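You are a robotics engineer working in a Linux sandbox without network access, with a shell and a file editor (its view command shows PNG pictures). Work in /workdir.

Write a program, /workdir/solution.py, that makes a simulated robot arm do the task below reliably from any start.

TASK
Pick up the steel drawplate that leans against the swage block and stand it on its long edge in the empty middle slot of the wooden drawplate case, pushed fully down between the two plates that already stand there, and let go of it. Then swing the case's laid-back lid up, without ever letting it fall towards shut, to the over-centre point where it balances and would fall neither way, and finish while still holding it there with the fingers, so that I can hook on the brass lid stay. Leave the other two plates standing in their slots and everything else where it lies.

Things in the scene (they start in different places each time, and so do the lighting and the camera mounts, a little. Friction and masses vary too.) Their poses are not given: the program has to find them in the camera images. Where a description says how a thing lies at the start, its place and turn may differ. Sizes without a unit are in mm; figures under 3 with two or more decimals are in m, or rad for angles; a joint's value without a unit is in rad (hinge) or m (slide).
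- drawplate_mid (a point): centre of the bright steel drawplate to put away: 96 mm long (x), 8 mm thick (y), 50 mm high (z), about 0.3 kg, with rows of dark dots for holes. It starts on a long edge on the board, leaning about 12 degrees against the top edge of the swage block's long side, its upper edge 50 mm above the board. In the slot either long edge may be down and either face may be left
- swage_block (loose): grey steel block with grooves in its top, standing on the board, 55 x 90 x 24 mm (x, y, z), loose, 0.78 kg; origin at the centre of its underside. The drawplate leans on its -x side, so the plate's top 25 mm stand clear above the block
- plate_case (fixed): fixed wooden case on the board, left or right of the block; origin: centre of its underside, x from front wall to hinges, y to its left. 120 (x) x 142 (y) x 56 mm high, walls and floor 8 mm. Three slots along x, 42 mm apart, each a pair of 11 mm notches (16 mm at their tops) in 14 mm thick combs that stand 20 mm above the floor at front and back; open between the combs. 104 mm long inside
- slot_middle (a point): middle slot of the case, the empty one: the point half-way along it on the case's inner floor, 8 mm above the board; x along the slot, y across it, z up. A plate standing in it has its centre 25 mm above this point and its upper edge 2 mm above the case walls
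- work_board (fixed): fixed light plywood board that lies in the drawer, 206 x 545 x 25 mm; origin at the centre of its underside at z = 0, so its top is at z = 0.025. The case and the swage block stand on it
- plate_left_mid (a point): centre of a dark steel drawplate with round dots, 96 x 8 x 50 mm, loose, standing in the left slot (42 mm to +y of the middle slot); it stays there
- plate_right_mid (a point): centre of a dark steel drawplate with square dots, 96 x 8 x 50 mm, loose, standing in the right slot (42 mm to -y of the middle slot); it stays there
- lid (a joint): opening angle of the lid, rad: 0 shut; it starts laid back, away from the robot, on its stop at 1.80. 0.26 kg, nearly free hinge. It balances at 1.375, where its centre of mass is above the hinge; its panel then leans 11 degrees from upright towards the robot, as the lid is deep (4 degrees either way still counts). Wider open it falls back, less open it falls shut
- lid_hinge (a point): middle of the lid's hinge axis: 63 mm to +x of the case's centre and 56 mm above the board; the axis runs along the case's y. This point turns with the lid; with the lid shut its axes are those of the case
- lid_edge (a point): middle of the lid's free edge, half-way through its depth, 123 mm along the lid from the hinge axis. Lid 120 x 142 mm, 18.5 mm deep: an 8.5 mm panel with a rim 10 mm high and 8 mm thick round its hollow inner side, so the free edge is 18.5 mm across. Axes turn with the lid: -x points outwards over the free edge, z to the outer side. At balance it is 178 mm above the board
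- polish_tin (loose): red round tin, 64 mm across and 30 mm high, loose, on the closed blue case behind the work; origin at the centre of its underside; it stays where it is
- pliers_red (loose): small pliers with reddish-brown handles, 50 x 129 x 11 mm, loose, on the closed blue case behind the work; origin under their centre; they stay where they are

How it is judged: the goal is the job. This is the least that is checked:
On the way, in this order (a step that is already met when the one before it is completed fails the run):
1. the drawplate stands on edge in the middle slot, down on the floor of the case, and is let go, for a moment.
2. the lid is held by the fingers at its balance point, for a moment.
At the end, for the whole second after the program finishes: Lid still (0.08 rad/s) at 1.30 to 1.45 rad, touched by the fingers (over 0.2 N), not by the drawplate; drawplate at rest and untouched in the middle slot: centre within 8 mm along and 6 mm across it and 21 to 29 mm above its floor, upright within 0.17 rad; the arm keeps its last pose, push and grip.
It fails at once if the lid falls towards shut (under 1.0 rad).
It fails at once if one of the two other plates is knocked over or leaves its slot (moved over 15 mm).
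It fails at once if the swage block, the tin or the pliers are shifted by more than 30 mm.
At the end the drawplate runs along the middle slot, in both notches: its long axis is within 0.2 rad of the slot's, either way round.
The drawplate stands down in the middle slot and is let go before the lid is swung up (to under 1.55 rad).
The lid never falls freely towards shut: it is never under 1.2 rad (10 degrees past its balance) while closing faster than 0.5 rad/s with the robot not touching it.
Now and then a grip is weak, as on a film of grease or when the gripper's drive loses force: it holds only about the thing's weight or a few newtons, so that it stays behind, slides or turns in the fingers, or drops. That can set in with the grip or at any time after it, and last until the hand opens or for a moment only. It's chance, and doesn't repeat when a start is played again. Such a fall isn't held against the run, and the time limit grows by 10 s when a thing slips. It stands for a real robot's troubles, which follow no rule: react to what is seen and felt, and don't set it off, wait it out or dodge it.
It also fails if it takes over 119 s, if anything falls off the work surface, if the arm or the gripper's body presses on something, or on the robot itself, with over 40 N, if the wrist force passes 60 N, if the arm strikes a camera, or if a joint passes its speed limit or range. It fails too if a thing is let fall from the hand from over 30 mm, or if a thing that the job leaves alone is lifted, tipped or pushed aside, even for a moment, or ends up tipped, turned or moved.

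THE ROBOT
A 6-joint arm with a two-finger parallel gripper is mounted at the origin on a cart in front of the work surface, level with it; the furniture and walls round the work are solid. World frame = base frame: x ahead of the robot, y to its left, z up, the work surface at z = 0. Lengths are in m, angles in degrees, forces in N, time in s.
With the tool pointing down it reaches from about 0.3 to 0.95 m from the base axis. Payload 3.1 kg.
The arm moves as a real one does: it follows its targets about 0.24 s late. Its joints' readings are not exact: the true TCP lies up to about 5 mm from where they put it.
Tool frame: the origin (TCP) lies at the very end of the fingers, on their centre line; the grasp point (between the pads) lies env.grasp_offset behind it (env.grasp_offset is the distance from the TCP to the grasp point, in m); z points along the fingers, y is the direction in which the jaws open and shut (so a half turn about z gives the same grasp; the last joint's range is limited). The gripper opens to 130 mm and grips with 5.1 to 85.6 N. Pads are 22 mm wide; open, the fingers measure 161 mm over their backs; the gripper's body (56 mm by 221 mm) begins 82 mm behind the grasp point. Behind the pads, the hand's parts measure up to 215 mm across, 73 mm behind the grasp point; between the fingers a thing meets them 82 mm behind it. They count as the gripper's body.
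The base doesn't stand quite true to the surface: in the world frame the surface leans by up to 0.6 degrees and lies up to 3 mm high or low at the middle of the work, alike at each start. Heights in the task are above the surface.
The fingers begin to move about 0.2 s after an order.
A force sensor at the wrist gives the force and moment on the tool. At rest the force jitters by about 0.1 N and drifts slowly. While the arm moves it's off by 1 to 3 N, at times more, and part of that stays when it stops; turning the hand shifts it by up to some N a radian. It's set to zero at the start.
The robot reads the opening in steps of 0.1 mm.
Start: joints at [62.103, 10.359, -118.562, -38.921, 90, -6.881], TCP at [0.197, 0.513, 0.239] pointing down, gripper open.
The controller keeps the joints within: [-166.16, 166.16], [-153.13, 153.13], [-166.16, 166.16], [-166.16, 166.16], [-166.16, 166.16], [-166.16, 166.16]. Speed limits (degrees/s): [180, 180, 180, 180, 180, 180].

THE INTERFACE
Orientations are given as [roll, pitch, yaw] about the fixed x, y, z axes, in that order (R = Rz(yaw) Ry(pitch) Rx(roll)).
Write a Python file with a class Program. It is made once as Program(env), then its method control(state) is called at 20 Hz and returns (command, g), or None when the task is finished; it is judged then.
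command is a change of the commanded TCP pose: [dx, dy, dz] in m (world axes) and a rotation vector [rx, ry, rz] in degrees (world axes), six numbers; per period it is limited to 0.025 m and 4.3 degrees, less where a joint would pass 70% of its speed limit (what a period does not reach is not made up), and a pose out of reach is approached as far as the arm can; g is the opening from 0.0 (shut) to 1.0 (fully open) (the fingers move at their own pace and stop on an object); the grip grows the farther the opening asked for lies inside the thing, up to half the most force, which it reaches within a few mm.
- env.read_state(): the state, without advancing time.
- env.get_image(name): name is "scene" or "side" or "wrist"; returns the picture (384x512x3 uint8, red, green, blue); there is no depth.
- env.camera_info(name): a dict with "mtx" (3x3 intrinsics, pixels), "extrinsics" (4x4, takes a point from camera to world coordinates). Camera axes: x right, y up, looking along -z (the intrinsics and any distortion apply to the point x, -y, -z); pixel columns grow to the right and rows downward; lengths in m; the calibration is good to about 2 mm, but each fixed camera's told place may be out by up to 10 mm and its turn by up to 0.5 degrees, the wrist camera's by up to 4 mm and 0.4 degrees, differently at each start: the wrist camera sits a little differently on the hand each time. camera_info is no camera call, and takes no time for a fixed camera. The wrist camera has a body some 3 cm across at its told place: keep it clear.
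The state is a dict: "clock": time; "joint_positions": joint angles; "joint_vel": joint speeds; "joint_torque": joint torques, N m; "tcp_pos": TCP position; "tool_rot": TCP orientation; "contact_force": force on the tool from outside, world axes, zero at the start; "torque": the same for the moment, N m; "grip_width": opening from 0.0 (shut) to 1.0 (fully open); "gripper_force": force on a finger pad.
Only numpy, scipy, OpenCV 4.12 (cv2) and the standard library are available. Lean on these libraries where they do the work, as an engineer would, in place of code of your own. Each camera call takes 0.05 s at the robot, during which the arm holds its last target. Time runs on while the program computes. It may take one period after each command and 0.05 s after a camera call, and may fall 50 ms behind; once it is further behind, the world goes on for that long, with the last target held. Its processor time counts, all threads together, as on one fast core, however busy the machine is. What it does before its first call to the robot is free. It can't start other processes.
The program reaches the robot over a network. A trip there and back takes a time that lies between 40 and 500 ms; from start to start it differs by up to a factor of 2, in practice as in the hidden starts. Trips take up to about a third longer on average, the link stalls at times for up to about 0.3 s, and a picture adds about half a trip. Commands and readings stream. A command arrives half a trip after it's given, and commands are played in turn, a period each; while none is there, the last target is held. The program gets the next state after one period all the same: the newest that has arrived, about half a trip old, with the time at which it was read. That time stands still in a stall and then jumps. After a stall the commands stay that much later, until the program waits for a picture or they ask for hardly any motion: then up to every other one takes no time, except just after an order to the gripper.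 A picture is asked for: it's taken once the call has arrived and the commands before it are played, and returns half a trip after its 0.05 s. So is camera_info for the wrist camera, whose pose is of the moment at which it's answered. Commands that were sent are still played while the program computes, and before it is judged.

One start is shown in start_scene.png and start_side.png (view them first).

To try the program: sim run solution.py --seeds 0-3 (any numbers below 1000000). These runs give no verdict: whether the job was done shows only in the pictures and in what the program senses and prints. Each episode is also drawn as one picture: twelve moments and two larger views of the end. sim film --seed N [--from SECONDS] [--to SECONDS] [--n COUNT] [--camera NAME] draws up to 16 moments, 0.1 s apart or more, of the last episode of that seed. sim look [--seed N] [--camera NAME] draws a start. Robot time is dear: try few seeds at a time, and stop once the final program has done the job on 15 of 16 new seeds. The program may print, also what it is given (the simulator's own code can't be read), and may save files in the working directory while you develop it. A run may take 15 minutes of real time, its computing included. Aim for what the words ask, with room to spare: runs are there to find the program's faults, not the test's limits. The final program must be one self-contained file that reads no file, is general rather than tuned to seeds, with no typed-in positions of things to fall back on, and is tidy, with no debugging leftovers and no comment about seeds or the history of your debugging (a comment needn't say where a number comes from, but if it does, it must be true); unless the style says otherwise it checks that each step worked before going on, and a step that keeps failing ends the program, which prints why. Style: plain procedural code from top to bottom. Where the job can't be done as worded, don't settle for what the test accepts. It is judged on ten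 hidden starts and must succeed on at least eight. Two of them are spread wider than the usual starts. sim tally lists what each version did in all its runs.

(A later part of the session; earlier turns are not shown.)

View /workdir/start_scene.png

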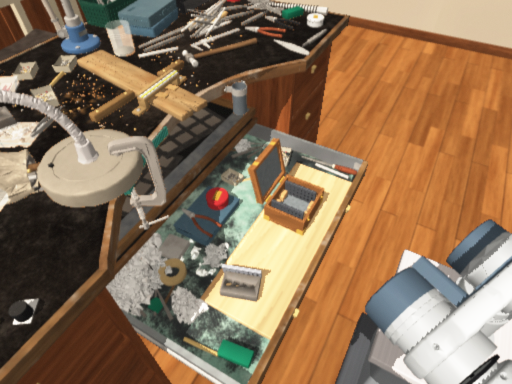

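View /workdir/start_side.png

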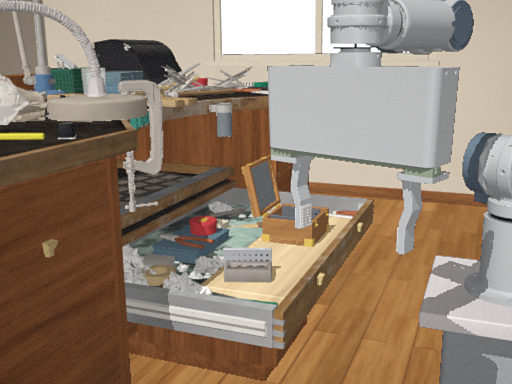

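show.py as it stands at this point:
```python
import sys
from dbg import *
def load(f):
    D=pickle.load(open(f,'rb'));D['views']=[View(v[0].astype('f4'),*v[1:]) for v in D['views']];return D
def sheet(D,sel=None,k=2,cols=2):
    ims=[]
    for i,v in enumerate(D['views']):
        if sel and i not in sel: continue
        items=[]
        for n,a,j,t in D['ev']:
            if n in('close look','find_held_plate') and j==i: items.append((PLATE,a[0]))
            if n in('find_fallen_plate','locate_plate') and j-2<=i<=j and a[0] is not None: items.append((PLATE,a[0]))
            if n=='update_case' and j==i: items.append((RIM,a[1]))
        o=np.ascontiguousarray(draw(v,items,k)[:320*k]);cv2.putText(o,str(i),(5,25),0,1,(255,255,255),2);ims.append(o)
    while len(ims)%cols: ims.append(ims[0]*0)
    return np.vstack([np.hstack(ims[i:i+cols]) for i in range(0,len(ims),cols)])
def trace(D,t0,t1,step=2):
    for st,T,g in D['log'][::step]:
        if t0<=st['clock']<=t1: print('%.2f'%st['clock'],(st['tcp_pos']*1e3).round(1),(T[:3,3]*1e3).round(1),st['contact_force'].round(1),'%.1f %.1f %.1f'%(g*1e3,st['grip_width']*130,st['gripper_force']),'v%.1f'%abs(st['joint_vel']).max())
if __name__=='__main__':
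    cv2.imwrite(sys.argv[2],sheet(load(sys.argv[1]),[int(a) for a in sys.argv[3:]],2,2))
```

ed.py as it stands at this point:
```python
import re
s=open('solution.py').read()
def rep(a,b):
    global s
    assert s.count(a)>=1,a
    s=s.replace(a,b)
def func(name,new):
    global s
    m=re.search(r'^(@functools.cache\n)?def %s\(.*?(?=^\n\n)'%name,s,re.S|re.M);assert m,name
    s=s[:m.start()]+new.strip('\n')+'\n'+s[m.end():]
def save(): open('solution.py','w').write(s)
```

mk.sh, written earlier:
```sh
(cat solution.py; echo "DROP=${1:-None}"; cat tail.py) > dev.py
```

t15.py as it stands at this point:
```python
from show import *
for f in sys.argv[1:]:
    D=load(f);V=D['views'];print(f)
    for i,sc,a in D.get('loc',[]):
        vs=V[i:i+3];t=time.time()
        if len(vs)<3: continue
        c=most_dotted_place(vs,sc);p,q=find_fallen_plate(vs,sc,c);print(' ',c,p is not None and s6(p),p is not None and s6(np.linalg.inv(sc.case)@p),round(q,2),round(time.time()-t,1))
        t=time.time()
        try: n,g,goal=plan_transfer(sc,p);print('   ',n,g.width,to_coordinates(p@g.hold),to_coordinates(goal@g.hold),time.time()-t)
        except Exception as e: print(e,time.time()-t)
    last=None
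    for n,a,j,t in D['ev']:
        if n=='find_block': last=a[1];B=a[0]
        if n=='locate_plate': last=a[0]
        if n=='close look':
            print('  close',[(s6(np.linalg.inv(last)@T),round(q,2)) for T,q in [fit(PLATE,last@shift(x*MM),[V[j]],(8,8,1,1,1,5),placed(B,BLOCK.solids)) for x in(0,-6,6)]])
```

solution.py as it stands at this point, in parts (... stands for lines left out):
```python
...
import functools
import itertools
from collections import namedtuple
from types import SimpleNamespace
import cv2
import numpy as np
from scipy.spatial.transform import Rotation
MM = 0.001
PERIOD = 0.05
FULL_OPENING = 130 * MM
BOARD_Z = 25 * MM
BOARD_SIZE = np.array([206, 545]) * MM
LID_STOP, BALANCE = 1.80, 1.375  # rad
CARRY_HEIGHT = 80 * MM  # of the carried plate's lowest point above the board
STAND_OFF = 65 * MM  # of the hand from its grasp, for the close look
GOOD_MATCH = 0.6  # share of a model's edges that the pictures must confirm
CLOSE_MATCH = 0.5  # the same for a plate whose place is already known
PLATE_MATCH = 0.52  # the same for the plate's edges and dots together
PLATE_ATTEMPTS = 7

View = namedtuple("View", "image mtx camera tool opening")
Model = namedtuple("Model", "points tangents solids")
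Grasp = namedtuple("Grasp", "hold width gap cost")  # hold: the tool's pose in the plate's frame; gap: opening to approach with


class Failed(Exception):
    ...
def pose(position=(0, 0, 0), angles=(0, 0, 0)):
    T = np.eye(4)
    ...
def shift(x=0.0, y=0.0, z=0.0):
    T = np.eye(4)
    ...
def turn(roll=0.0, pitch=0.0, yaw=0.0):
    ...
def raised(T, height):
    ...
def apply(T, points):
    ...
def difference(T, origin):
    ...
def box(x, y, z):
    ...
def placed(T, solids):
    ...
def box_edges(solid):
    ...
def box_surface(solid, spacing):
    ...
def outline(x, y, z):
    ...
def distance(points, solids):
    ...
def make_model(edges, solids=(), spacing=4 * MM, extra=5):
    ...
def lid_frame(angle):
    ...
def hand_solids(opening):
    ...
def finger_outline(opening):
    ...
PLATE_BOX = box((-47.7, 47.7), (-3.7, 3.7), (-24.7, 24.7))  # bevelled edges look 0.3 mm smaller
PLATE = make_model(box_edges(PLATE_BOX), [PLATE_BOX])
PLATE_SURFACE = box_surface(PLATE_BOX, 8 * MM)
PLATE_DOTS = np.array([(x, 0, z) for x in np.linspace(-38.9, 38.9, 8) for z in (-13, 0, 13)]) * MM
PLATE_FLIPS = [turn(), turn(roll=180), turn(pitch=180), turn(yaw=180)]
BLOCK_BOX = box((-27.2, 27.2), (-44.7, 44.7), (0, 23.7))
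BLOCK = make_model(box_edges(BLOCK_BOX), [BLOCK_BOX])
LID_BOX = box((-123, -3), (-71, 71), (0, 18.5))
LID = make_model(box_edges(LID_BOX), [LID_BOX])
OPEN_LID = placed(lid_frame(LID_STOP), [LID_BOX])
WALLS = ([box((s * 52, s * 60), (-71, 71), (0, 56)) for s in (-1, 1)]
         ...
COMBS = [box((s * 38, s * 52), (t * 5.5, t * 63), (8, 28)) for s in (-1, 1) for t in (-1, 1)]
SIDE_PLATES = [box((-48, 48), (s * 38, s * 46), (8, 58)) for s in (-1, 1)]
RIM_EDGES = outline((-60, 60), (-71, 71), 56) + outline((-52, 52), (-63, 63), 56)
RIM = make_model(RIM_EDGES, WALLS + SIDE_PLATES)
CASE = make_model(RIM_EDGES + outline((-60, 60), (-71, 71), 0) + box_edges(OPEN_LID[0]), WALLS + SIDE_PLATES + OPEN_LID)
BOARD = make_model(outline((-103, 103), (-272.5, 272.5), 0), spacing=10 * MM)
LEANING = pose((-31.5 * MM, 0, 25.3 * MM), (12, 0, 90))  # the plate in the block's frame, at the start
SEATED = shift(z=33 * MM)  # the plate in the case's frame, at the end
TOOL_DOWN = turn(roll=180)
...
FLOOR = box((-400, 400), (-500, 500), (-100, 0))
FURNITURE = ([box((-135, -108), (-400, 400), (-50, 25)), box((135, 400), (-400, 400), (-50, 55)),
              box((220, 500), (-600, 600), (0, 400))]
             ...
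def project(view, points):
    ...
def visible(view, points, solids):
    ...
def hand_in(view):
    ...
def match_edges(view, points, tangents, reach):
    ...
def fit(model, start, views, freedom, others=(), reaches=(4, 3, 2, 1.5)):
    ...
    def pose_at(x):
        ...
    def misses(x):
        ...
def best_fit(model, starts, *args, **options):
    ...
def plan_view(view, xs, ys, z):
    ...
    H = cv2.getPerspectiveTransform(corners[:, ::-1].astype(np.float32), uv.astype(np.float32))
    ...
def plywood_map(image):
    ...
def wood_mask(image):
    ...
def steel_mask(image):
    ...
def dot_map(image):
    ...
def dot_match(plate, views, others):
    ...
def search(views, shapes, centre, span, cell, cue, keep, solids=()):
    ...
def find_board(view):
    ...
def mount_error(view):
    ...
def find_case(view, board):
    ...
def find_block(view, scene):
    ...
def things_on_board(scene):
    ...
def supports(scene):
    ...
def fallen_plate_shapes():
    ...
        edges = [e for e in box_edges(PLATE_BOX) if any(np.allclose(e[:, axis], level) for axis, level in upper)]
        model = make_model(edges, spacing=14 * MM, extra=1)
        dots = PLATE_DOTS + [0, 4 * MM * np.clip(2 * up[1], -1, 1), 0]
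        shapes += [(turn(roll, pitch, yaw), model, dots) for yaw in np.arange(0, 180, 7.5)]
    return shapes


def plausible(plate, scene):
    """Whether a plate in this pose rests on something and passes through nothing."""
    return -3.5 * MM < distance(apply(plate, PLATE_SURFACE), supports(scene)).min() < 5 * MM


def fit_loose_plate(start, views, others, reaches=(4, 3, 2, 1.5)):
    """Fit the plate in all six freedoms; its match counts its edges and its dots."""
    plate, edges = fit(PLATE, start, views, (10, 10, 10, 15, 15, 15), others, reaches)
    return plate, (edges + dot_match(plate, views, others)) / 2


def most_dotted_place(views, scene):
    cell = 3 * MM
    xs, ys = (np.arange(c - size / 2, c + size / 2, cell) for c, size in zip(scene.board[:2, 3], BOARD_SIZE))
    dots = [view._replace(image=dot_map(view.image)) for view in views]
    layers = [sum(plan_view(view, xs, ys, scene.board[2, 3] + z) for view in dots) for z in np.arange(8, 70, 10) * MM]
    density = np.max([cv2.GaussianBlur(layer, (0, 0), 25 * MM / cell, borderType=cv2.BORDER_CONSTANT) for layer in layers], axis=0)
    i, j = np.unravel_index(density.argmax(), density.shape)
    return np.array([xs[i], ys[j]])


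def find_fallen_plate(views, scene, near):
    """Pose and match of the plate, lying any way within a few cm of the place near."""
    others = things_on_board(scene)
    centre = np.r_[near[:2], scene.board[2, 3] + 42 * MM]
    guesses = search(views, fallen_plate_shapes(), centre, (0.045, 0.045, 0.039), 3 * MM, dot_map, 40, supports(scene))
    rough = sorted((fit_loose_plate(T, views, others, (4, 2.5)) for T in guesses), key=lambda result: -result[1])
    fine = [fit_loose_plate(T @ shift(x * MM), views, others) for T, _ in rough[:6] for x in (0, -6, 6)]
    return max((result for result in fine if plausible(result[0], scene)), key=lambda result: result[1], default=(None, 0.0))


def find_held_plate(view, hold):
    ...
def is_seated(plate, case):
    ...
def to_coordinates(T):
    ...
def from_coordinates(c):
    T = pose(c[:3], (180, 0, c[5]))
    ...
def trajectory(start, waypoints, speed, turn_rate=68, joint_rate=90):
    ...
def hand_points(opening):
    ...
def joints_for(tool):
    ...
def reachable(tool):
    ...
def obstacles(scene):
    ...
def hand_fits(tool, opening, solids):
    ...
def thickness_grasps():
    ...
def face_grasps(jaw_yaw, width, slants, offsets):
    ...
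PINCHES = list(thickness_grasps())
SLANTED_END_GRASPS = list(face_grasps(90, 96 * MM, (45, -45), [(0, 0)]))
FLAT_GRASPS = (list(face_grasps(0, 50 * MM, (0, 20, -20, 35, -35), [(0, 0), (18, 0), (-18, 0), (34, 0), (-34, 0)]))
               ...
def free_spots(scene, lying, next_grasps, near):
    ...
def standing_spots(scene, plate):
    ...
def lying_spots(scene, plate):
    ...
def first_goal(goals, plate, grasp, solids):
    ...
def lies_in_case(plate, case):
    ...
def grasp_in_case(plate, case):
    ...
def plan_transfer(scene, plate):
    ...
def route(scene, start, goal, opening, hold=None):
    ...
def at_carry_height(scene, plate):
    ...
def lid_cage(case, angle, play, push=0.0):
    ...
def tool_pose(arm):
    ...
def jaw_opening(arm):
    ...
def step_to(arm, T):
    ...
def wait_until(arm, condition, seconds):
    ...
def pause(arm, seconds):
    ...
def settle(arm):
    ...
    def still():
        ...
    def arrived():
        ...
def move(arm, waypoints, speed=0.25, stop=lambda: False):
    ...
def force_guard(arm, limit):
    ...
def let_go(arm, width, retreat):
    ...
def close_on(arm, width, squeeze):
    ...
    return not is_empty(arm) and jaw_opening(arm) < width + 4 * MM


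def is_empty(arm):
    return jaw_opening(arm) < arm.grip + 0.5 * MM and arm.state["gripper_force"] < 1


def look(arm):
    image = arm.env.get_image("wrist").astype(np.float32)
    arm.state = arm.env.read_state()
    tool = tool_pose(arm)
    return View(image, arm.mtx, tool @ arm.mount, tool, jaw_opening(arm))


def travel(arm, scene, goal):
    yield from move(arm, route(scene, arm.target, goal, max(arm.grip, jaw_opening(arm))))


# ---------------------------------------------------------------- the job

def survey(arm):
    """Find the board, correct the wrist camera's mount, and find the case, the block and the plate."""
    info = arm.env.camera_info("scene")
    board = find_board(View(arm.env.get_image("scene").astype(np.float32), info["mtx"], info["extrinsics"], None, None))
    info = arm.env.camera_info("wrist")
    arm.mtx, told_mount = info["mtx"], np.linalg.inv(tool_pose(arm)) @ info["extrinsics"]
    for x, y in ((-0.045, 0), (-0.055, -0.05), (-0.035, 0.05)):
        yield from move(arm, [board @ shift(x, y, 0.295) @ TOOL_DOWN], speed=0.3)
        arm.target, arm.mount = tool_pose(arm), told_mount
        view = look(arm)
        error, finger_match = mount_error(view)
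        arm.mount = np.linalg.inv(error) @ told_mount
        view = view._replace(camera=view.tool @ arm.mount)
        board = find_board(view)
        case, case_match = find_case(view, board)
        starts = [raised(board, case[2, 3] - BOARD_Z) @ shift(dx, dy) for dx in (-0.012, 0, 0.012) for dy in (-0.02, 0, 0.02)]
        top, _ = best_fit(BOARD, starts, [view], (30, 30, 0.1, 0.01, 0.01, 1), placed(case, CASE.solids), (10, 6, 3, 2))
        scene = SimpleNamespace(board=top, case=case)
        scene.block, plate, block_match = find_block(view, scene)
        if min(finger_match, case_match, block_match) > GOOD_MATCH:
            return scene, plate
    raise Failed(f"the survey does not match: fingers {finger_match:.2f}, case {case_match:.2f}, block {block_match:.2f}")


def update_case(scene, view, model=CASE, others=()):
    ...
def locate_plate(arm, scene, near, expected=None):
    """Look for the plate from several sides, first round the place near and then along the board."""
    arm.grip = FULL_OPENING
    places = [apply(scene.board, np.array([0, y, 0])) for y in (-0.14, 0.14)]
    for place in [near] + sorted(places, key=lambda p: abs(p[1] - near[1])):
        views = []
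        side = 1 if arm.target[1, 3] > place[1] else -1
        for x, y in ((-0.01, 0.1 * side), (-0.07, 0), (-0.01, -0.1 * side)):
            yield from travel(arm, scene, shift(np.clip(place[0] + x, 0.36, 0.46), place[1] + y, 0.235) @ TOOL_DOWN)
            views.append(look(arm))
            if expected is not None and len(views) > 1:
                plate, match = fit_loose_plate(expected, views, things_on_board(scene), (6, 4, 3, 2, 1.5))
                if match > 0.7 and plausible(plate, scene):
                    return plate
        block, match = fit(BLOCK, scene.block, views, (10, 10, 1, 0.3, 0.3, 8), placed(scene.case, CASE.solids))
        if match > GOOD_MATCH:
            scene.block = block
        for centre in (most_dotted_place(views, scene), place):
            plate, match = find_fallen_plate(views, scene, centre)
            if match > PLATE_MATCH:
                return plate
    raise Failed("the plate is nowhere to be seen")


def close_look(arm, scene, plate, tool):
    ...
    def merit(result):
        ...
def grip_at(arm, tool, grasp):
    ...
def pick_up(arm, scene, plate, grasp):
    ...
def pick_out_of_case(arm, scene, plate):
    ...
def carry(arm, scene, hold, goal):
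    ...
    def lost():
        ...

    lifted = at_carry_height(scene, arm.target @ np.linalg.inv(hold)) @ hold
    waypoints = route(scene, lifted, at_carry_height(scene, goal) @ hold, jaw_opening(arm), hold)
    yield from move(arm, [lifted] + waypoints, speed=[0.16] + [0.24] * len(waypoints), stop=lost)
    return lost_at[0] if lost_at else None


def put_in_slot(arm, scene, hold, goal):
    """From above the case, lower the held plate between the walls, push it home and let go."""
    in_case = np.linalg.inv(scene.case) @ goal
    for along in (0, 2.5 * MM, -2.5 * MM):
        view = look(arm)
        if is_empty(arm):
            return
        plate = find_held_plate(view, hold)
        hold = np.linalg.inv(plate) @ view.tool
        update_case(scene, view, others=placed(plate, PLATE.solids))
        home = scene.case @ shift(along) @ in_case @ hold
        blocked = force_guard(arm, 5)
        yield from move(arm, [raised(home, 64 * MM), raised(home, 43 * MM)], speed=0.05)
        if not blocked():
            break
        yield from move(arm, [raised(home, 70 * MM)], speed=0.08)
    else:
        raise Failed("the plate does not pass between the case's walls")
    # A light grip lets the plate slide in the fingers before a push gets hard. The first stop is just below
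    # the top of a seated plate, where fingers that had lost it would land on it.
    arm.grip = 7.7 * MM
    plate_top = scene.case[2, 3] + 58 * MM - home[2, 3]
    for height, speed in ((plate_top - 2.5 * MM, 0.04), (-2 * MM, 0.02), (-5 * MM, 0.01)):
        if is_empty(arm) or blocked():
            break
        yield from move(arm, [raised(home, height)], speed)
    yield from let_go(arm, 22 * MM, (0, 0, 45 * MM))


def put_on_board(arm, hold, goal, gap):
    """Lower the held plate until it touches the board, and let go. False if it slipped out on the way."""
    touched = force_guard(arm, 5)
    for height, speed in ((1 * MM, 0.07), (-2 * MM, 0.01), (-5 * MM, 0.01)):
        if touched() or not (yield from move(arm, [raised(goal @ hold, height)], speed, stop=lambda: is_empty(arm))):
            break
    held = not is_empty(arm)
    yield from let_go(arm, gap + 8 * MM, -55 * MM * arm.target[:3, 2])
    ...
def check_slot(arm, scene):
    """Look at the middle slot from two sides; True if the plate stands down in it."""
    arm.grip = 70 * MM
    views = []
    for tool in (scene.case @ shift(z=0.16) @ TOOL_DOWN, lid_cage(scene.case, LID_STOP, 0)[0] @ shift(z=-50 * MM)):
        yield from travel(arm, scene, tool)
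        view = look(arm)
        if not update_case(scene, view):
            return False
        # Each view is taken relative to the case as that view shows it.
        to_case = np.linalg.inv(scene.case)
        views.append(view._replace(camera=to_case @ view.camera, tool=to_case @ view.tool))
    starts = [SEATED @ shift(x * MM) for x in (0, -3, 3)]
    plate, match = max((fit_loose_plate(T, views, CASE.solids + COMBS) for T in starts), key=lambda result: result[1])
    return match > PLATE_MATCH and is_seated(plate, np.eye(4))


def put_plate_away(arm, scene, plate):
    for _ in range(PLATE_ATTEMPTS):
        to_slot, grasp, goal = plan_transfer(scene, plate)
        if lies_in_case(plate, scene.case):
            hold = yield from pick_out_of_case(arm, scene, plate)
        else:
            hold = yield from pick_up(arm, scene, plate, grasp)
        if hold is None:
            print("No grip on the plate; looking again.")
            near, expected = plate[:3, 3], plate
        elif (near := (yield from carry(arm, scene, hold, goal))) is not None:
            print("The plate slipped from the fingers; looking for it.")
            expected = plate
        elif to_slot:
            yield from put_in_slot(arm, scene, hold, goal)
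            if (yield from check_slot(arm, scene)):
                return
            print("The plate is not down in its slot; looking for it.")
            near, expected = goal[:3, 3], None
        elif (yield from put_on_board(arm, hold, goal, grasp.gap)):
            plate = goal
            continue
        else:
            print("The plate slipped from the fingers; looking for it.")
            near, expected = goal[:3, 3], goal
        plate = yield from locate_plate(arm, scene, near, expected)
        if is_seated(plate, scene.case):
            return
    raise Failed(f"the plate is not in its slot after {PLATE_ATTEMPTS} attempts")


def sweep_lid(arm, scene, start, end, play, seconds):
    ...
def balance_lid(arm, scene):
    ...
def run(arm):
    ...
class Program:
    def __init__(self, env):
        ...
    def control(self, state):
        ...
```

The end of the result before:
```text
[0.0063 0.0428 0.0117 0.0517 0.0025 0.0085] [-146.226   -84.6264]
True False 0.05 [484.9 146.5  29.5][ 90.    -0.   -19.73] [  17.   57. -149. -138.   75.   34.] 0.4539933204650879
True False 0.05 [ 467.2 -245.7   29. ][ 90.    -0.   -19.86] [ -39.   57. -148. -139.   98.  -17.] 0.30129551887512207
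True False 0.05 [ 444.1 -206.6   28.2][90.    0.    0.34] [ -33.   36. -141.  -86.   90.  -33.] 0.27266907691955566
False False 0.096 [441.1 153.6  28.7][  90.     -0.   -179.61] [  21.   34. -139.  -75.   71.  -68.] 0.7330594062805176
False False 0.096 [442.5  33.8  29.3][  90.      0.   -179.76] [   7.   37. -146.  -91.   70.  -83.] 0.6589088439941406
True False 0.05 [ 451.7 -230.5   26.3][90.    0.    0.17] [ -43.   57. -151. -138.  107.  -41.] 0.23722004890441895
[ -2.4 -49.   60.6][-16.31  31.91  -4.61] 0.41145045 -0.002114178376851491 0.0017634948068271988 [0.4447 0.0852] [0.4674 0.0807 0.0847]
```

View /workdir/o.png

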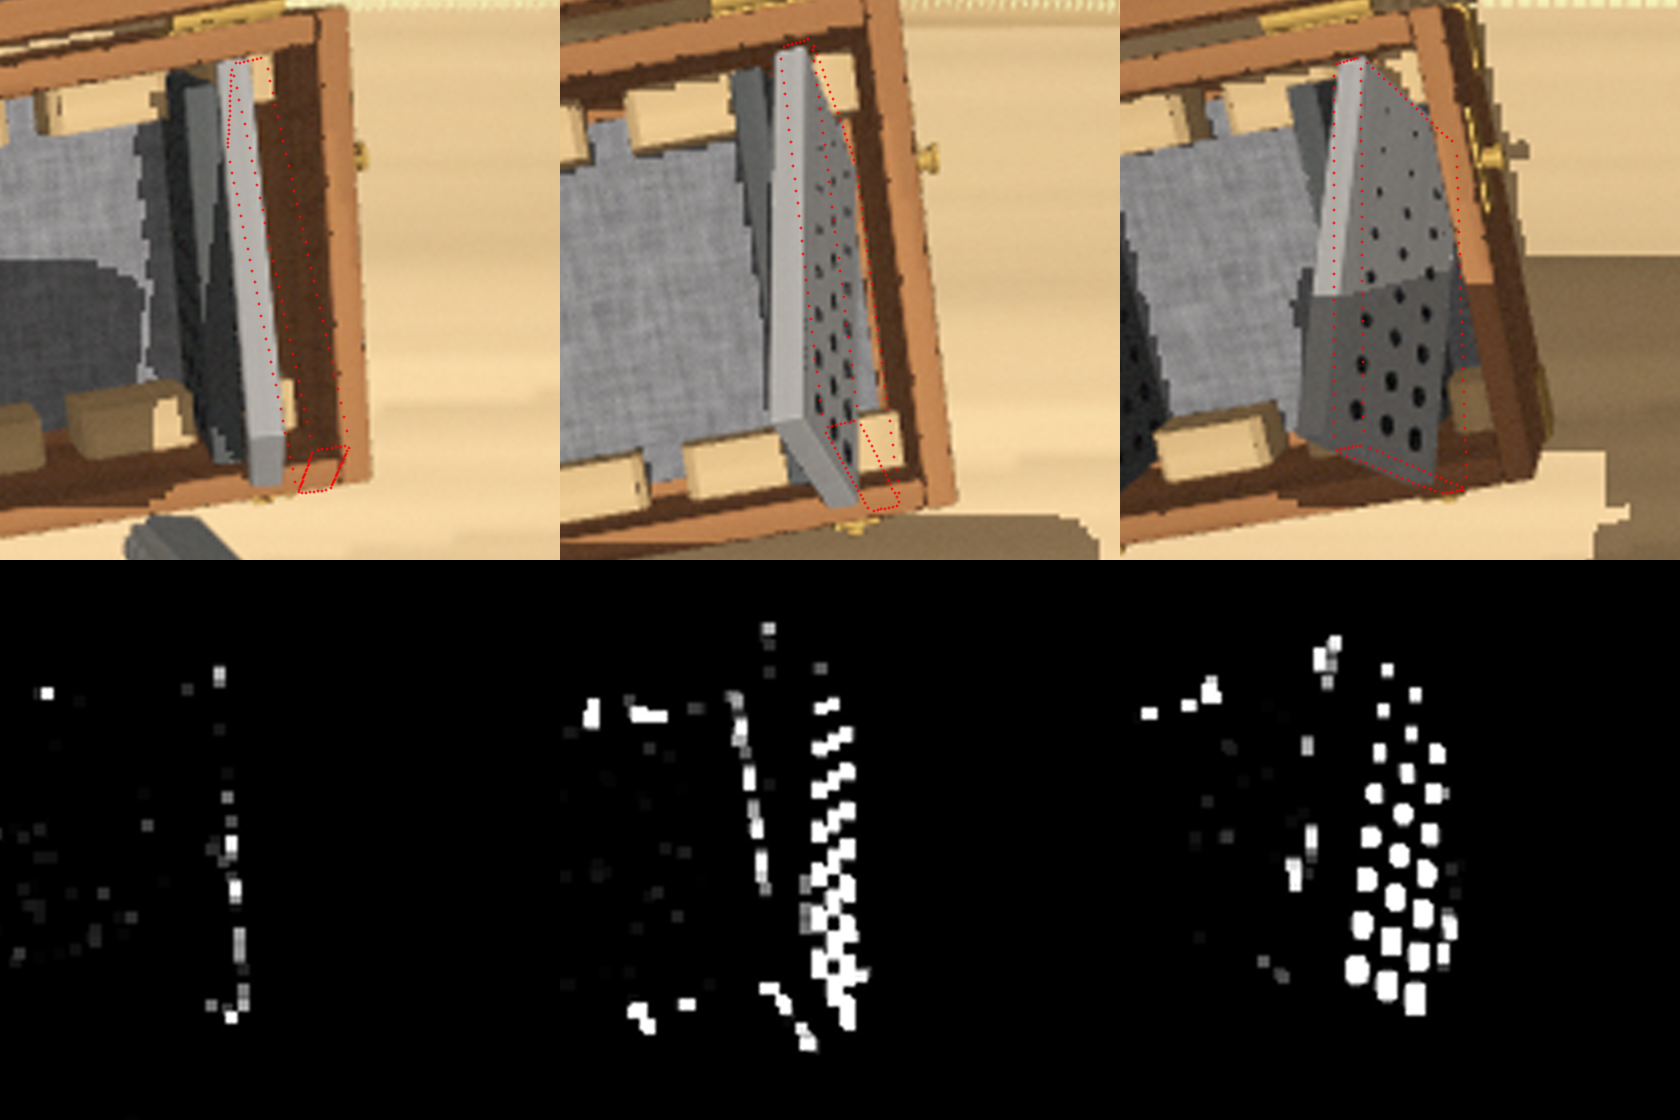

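```bash
cd /workdir; OMP_NUM_THREADS=1 python3 - <<'E'
from show import *
D=load('d/s_223805643.pkl');i,sc,a=D['loc'][0];V=D['views'][2:5];o=things_on_board(sc)
rng=np.random.default_rng(0)
T,q=max((fit_loose_plate(sc.case@pose(rng.normal([0,-.045,.06],.005),(-12+rng.normal(0,6),28+rng.normal(0,6),rng.normal(8,5))),V,o,(6,4,3,2,1.5)) for i in range(150)),key=lambda r:r[1])
print(s6(np.linalg.inv(sc.case)@T),s6(T),q,distance(apply(T,PLATE_SURFACE),supports(sc)).min(),distance(apply(T,PLATE_DOTS),supports(sc)).min())
G=search(V,fallen_plate_shapes(),np.r_[.4447,.0852,.066],(.045,.045,.039),.003,dot_map,3456,supports(sc))
d=[(np.linalg.norm((g-T)[:3,3])*1e3+50*np.linalg.norm(np.abs(g[:3,:3].T@T[:3,:3])-np.eye(3))) for g in G]
for k in np.argsort(d)[:5]: print(k,d[k],s6(G[k]),fit_loose_plate(G[k],V,o,(4,2.5))[1])
for g in G[:5]: print(s6(g))
E
```

```text
[ -1.2 -39.2  57. ][-9.69 23.93  7.75] [466.9  90.5  81. ][-9.94 24.52 17.23] 0.35747847 -0.003955317028585886 -0.003375941302080597
16 23.823740861010016 [462.7  85.2  84. ][165.   15.    7.5] 0.2217789
140 24.91272834062886 [465.7  79.2  84. ][165.  15.  15.] 0.27648732
125 24.95141724924462 [465.7  82.2  72. ][165.   30.    7.5] 0.25151247
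583 25.336267885150445 [468.7  79.2  69. ][165.  30.  15.] 0.24487951
17 26.660431887777097 [468.7  85.2  78. ][165.  30.   0.] 0.75556433
[471.7  76.2  60. ][15.  15.   7.5]
[462.7  88.2  90. ][165.  15.   0.]
[468.7  85.2  78. ][ 30.  -45.  172.5]
[447.7  79.2  63. ][-15.  90.   0.]
[447.7  79.2  63. ][-15.  90.   0.]
<sys>:0: UserWarning: Gimbal lock detected. Setting third angle to zero since it is not possible to uniquely determine all angles.
```

```bash
cd /workdir; OMP_NUM_THREADS=1 python3 - <<'E'
from show import *
D=load('d/s_223805643.pkl');i,sc,a=D['loc'][0];V=D['views'][2:5];o=things_on_board(sc)
T,q=fit_loose_plate(pose([.4687,.0852,.078],[165,30,0]),V,o,(4,2.5));T,q=fit_loose_plate(T,V,o)
print(s6(np.linalg.inv(sc.case)@T),q,[round(distance(apply(T,PLATE_SURFACE),[s]).min()*1e3,1) for s in supports(sc)])
S,q=fit(PLATE,sc.case@shift(0,-.042,.033),V,(4,4,1,6,1,4),placed(T,PLATE.solids)+placed(sc.case,WALLS+COMBS));print(s6(np.linalg.inv(sc.case)@S),q)
print(plan_transfer(sc,T))
E
```

```text
[ -1.9 -44.1  52.7][158.14  31.83 -11.61] 0.90856713 [np.float64(1.2), np.float64(0.5), np.float64(0.6), np.float64(97.0), np.float64(-1.1), np.float64(-3.9), np.float64(72.6), np.float64(16.2), np.float64(15.4), np.float64(51.4), np.float64(1.2), np.float64(50.9), np.float64(119.9), np.float64(7.0)]
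[  0.  -42.9  33. ][-0.78  0.01  0.3 ] 0.6896748617638391
(True, Grasp(hold=array([[ 0.9659, -0.    ,  0.2588, -0.0129],
       [-0.    ,  1.    ,  0.    , -0.    ],
       [-0.2588, -0.    ,  0.9659, -0.0093],
       [ 0.    ,  0.    ,  0.    ,  1.    ]]), width=0.008, gap=0.019, cost=2.75), array([[ 0.986 ,  0.1664, -0.0087,  0.4614],
       [ 0.1664, -0.986 , -0.0069,  0.1292],
       [-0.0097,  0.0054, -0.9999,  0.0568],
       [ 0.    ,  0.    ,  0.    ,  1.    ]]))
```

```bash
cd /workdir; python3 - <<'E'
from ed import *
func('plausible','''
def plausible(plate, scene):
    """Whether a plate in this pose rests on something, passes through nothing fixed, and is not one of the
    other two plates (which may have been pushed a little aside)."""
    surface = apply(plate, PLATE_SURFACE)
    firm = placed(scene.case, WALLS + COMBS + OPEN_LID) + placed(scene.block, BLOCK.solids) + placed(scene.board, [FLOOR])
    return (distance(surface, supports(scene)).min() < 5 * MM and distance(surface, firm).min() > -3.5 * MM
            and all(np.linalg.norm((plate - T)[:3, 3]) > 12 * MM for T, _ in placed(scene.case, SIDE_PLATES)))
''')
func('most_dotted_place','''
def most_dotted_place(views, scene):
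    """Where on the board the views show most dots."""
    cell = 3 * MM
    xs, ys = (np.arange(c - size / 2, c + size / 2, cell) for c, size in zip(scene.board[:2, 3], BOARD_SIZE))
    dots = []
    for view in views:
        hull = cv2.convexHull(project(view, apply(scene.board, BOARD.points)).astype(np.int32))
        on_board = cv2.fillConvexPoly(np.zeros(view.image.shape[:2], np.float32), hull, 1)
        dots.append(view._replace(image=dot_map(view.image) * on_board))
    layers = [sum(plan_view(view, xs, ys, scene.board[2, 3] + z) for view in dots) for z in np.arange(8, 70, 10) * MM]
    density = np.max([cv2.GaussianBlur(layer, (0, 0), 25 * MM / cell, borderType=cv2.BORDER_CONSTANT) for layer in layers], axis=0)
    i, j = np.unravel_index(density.argmax(), density.shape)
    return np.array([xs[i], ys[j]])
''')
rep('''GOOD_MATCH = 0.6  # share of a model's edges that the pictures must confirm
CLOSE_MATCH = 0.5  # the same for a plate whose place is already known
PLATE_MATCH = 0.52  # the same for the plate's edges and dots together
''','''GOOD_MATCH = 0.62  # share of a model's edges (and dots) that the pictures must confirm
CLOSE_MATCH = 0.5  # the same for a plate whose place is already known
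''')
rep("return match > PLATE_MATCH and is_seated","return match > CLOSE_MATCH and is_seated")
rep("PLATE_MATCH","GOOD_MATCH")
rep('''            print("The plate is not down in its slot; looking for it.")
            near, expected = goal[:3, 3], None''','''            print("The plate is not down in its slot; looking for it.")
            near, expected = goal[:3, 3], goal''')
save()
E
cat > t15.py <<'E'
from show import *
for f in sys.argv[1:]:
    D=load(f);V=D['views']
    for i,sc,a in D.get('loc',[])[:1]:
        vs=V[i:i+3];t=time.time()
        if len(vs)<3: continue
        c=most_dotted_place(vs,sc);p,q=find_fallen_plate(vs,sc,c);print(f,c,p is not None and s6(np.linalg.inv(sc.case)@p),round(q,2),round(time.time()-t,1),end=' ')
        t=time.time()
        try: n,g,goal=plan_transfer(sc,p);print('   ',n,g.width,round(time.time()-t,1))
        except Exception as e: print(e,time.time()-t)
E
OMP_NUM_THREADS=1 python3 t15.py d/s_* 2>/dev/null; python3 show.py d/s_223907149.pkl o.png 13 14
```

View /workdir/o.png

```text
d/s_222615742.pkl [0.3931 0.0402] [-31.4 149.6   3.8][ 89.82   0.18 158.93] 0.87 2.7     False 0.096 0.2
d/s_222641252.pkl [ 0.4706 -0.1312] [ 104.4 -248.9   26.5][   0.37    0.09 -173.8 ] 0.91 2.8     True 0.008 0.0
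d/s_222642002.pkl [0.4457 0.1185] [-48.7 261.1  24.6][ -0.07   0.13 162.56] 0.86 2.8     True 0.008 0.0
d/s_223278324.pkl [ 0.4197 -0.0703] [-6.8  5.6 30.6][91.2  24.11 -0.02] 0.91 2.9     False 0.05 0.4
d/s_223281323.pkl [ 0.4218 -0.2102] [-7.   4.6 33. ][90.38 26.22  0.17] 0.85 2.6     False 0.05 0.5
d/s_223301301.pkl [ 0.4325 -0.1875] [ -27.5 -290.3   28.5][ -0.54   0.15 146.73] 0.78 2.7     True 0.008 0.0
d/s_223349697.pkl [ 0.4564 -0.0919] [  26.3 -104.9    2.8][90.46 -1.29  4.02] 0.88 2.7     False 0.096 0.8
d/s_223358800.pkl [0.4285 0.0254] [  19.7 -113.1    4.2][90.67 -0.54  0.4 ] 0.88 2.7     False 0.096 0.4
d/s_223374052.pkl [ 0.4151 -0.0374] [ 47.3 154.8   4.6][89.02  0.07 -3.76] 0.88 2.8     False 0.096 0.5
d/s_223376705.pkl [0.4658 0.0073] [28.2 99.1  5.8][ 96.95  -0.04 178.72] 0.88 2.7     False 0.096 0.8
d/s_223380455.pkl [0.433  0.0849] [-0.5 -0.2 30.9][ 89.89   0.35 172.23] 0.91 2.8     False 0.05 0.3
d/s_223767363.pkl [ 0.4711 -0.1348] [ -19.4 -157.4   31.4][70.27  0.3  18.53] 0.24 2.8     False 0.096 0.3
d/s_223772056.pkl [0.429  0.1453] [-3.1  8.6 31.3][90.67 -0.2   4.1 ] 0.9 2.7     False 0.05 0.4
d/s_223794592.pkl [ 0.4328 -0.1344] [-6.5  1.5 32.6][ 89.39 -24.42 179.95] 0.89 2.7     False 0.05 0.3
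d/s_223800037.pkl [ 0.4328 -0.1344] [-6.5  1.5 32.6][ 89.39 -24.42 179.95] 0.89 2.8     False 0.05 0.3
d/s_223805643.pkl [0.4447 0.0852] [ -1.9 -44.1  52.7][158.08  31.83 -11.62] 0.91 2.8     True 0.008 0.0
d/s_223907149.pkl [0.4171 0.063 ] [-7.8  4.8 32.6][89.68 25.19 -0.34] 0.92 2.6     False 0.05 0.3
```

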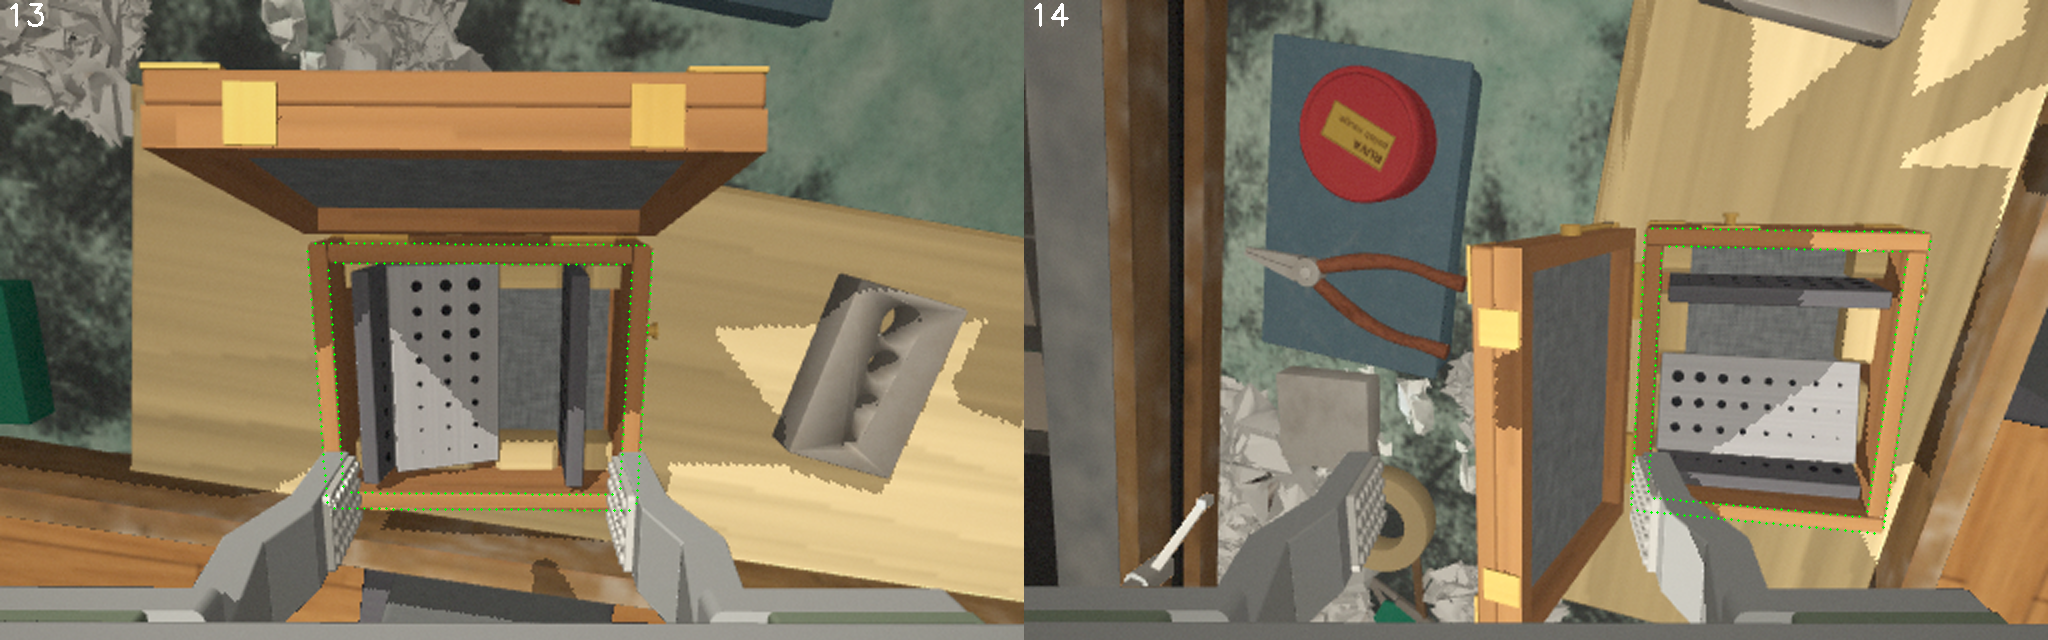

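```bash
cd /workdir; python3 - <<'E'
from ed import *
rep('def most_dotted_place(views, scene):\n    """Where on the board the views show most dots."""','def dotted_places(views, scene):\n    """The two places on the board at which the views show most dots."""')
rep('''    i, j = np.unravel_index(density.argmax(), density.shape)
    return np.array([xs[i], ys[j]])
''','''    places = []
    for _ in range(2):
        i, j = np.unravel_index(density.argmax(), density.shape)
        places.append(np.array([xs[i], ys[j]]))
        density[:, np.abs(ys - ys[j]) < 60 * MM] = 0
    return places
''')
rep("for centre in (most_dotted_place(views, scene), place):","for centre in dotted_places(views, scene) + [place]:")
func('look','''
def look(arm):
    """A wrist picture, taken at rest. If the arm has not got to its target, the target is set to where it is."""
    image = arm.env.get_image("wrist").astype(np.float32)
    arm.state = arm.env.read_state()
    tool = tool_pose(arm)
    if np.linalg.norm(difference(tool, arm.target)[:3]) > 1.2 * MM and np.abs(arm.state["joint_vel"]).max() < 0.6:
        arm.target = tool
    return View(image, arm.mtx, tool @ arm.mount, tool, jaw_opening(arm))
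''')
rep("        arm.target, arm.mount = tool_pose(arm), told_mount\n","        arm.mount = told_mount\n")
func('put_in_slot','''
def put_in_slot(arm, scene, hold, goal):
    """From above the case, lower the held plate into the slot, push it home and let go."""
    in_case = np.linalg.inv(scene.case) @ goal
    for along, across in np.array([(0, 0), (2, 1.5), (-2, -1.5)]) * MM:
        view = look(arm)
        if is_empty(arm):
            return
        plate = find_held_plate(view, hold)
        hold = np.linalg.inv(plate) @ view.tool
        update_case(scene, view, others=placed(plate, PLATE.solids))
        home = scene.case @ shift(along, across) @ in_case @ hold
        pressing = force_guard(arm, 5)
        yield from move(arm, [raised(home, 64 * MM), raised(home, 43 * MM)], speed=0.05)
        if not pressing():
            # Between the walls. A light grip lets the plate slide in the fingers before a push gets hard. The next
            # stop is inside the notches, and just low enough that fingers which had lost the plate would feel it.
            arm.grip = 7.7 * MM
            yield from move(arm, [raised(home, scene.case[2, 3] + 55.5 * MM - home[2, 3])], speed=0.04)
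        if is_empty(arm) or not pressing():
            break
        arm.grip = 5 * MM
        yield from move(arm, [raised(home, 70 * MM)], speed=0.08)
    else:
        print("The plate does not go down into the slot; laying it aside.")
        yield from stand_aside(arm, scene, hold)
        return
    for height, speed in ((-2 * MM, 0.02), (-5 * MM, 0.01)):
        if not (is_empty(arm) or pressing()):
            yield from move(arm, [raised(home, height)], speed)
    yield from let_go(arm, 22 * MM, (0, 0, 45 * MM))
''')
rep('''        print("The plate does not go down into the slot; laying it aside.")
        yield from stand_aside(arm, scene, hold)
        return
''','''        raise Failed("the plate does not go down into the slot")
''')
save()
E
sed -i 's/c=most_dotted_place(vs,sc);p,q=find_fallen_plate(vs,sc,c)/c=dotted_places(vs,sc)[1];p,q=find_fallen_plate(vs,sc,c)/' t15.py; OMP_NUM_THREADS=1 python3 t15.py d/s_223767363.pkl 2>/dev/null
F='drawn\|pick_up\|carry None\|check_slot True\|update_case True\|mount_error\|v0 \|locate_plate\|dots\|close look \[\|grip_at True'
sh mk.sh "(0.3,4.5)" 0.05 7.95; sim run dev.py --seeds 50-53 | grep -v "$F"; sh mk.sh "(2.3,5.5)"; sim run dev.py --seeds 54-57 | grep -v "$F"
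```

```text
d/s_223767363.pkl [ 0.3631 -0.2098] False 0.0 2.8 matmul: Input operand 1 does not have enough dimensions (has 0, gufunc core with signature (n?,k),(k,m?)->(n?,m?) requires 1) 0.00010061264038085938
seed 50: ran (37.53 s, 1.21 s of it while the program computed)
  peaks (forces smoothed over 0.04 s; joint_speed as a share of its limit): {'wrist_N': 15.37, 'joint_speed': 0.39}
  printed:
    12.0 v1 close_on True 7.71 42.76
    inject at 1.1597110630130982
    14.8 v2 find_held_plate [452.4  44.3 129.2][  -0.2   -0.6 -166.4] rel [-0.1  0.1 -0. ][-0.  -0.2 -0.1]
    20.6 v2 let_go [-2.   2.2 14.3] [ 0.002 -0.     0.002] 7.95 9.61
    27.1 v4 is_seated True [ 2.4  0.2 33.7][ 0.5 -0.8 -0.2]
    35.5 v4 close_on True 17.68 31.97
    The plate is in its slot and the lid is held at 1.378 rad.
    d/s_224187228.pkl
seed 51: ran (42.35 s, 1.04 s of it while the program computed)
  peaks (forces smoothed over 0.04 s; joint_speed as a share of its limit): {'wrist_N': 19.04, 'joint_speed': 0.38}
  printed:
    13.8 v1 close_on True 7.71 42.80
    inject at 4.074619309240537
    17.8 v2 find_held_plate [ 450.9 -200.6  128.7][ -0.3  -0.1 172.2] rel [-1.   0.4 -0.3][-0.1  0.1 -0. ]
    23.7 v2 let_go [-3.1  2.1 18.9] [ 0.004 -0.002  0.004] 7.95 9.38
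    30.9 v4 is_seated True [ 2.3 -0.3 32.9][-0.5 -0.7 -0.1]
    40.0 v4 close_on True 17.68 31.99
    The plate is in its slot and the lid is held at 1.375 rad.
    d/s_224194522.pkl
seed 52: ran (41.85 s, 1.21 s of it while the program computed)
  peaks (forces smoothed over 0.04 s; joint_speed as a share of its limit): {'wrist_N': 17.06, 'joint_speed': 0.38}
  printed:
    13.6 v1 close_on True 7.71 42.80
    inject at 2.007063055671794
    17.2 v2 find_held_plate [ 448.1 -151.9  129.5][ -0.   -0.9 166.3] rel [-0.4 -0.1 -0. ][ 0.  -0.3  0. ]
    23.3 v2 let_go [-3.9  3.  16.3] [ 0.003 -0.001  0.003] 7.95 9.51
    30.5 v4 is_seated True [ 2.2  0.5 32.9][ 1.1 -0.5 -0. ]
    39.5 v4 close_on True 17.80 32.50
    The plate is in its slot and the lid is held at 1.375 rad.
    d/s_224192224.pkl
seed 53: ran (43.09 s, 1.21 s of it while the program computed)
  peaks (forces smoothed over 0.04 s; joint_speed as a share of its limit): {'wrist_N': 19.66, 'joint_speed': 0.39}
  printed:
    14.1 v1 close_on True 7.71 42.80
    inject at 3.2197350512380742
    18.1 v2 find_held_plate [ 420.9 -144.   128. ][  -0.1   -0.5 -167.4] rel [-0.1  0.3 -0. ][ 0.  -0.1 -0. ]
    24.2 v2 let_go [-3.1  1.9 18.8] [ 0.002 -0.001  0.003] 7.95 9.73
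    31.5 v4 is_seated True [ 2.  -0.3 32.9][ 1.  -0.  -0.1]
    40.6 v4 close_on True 17.80 32.24
    The plate is in its slot and the lid is held at 1.375 rad.
    d/s_224190381.pkl
4 run
seed 54: ran (32.78 s, 1.02 s of it while the program computed)
  peaks (forces smoothed over 0.04 s; joint_speed as a share of its limit): {'wrist_N': 3.2, 'joint_speed': 0.5}
  printed:
    12.9 v1 close_on True 7.71 42.80
    inject at 2.314316925013003
    21.8 v4 is_seated True [ 1.4  0.7 32.5][-0.3 -0.6 -0.2]
    30.6 v4 close_on True 17.68 31.98
    The plate is in its slot and the lid is held at 1.378 rad.
    d/s_224248130.pkl
seed 55: ran (41.17 s, 1.05 s of it while the program computed)
  peaks (forces smoothed over 0.04 s; joint_speed as a share of its limit): {'wrist_N': 6.28, 'joint_speed': 0.39}
  printed:
    13.7 v1 close_on True 7.71 42.80
    inject at 4.345025705665577
    17.1 v2 find_held_plate [ 444.8 -132.3  129.2][  0.2  -1.  172.7] rel [-0.3  0.2 -0.1][ 0.1 -0.4 -0. ]
    29.8 v5 is_seated True [ 1.6 -0.3 33. ][ 1.2 -0.6 -0.1]
    38.8 v5 close_on True 17.80 32.52
    The plate is in its slot and the lid is held at 1.376 rad.
    d/s_224251703.pkl
seed 56: ran (42.36 s, 1.27 s of it while the program computed)
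  peaks (forces smoothed over 0.04 s; joint_speed as a share of its limit): {'wrist_N': 16.1, 'joint_speed': 0.38}
  printed:
    13.9 v1 close_on True 7.71 42.77
    inject at 3.0712686279522683
    17.6 v2 find_held_plate [449.5 125.3 128.2][   0.3   -0.7 -173.3] rel [ 0.4  0.1 -0. ][ 0.  -0.4  0. ]
    30.9 v5 is_seated True [-0.3  1.4 34.3][ 0.8 -1.6 -0.2]
    39.9 v5 close_on True 17.80 32.24
    The plate is in its slot and the lid is held at 1.377 rad.
    d/s_224255040.pkl
seed 57: ran (34.38 s, 4.47 s of it while the program computed)
  peaks (forces smoothed over 0.04 s; joint_speed as a share of its limit): {'wrist_N': 3.59, 'joint_speed': 0.43}
  printed:
    12.7 v1 close_on True 7.71 42.64
    inject at 2.558984459625296
    21.6 v4 check_slot False
    The plate is not down in its slot; looking for it.
    29.4 v7 find_fallen_plate [451.7  90.1  58.4][73.4  0.  -4.2] 0.8984474
    29.4 v7 is_seated False [ -1.6 -17.3  35.6][73.4 -0.4  0. ]
    Stopped: the plate lies where the fingers cannot take it.
    d/s_224254276.pkl
4 run
```

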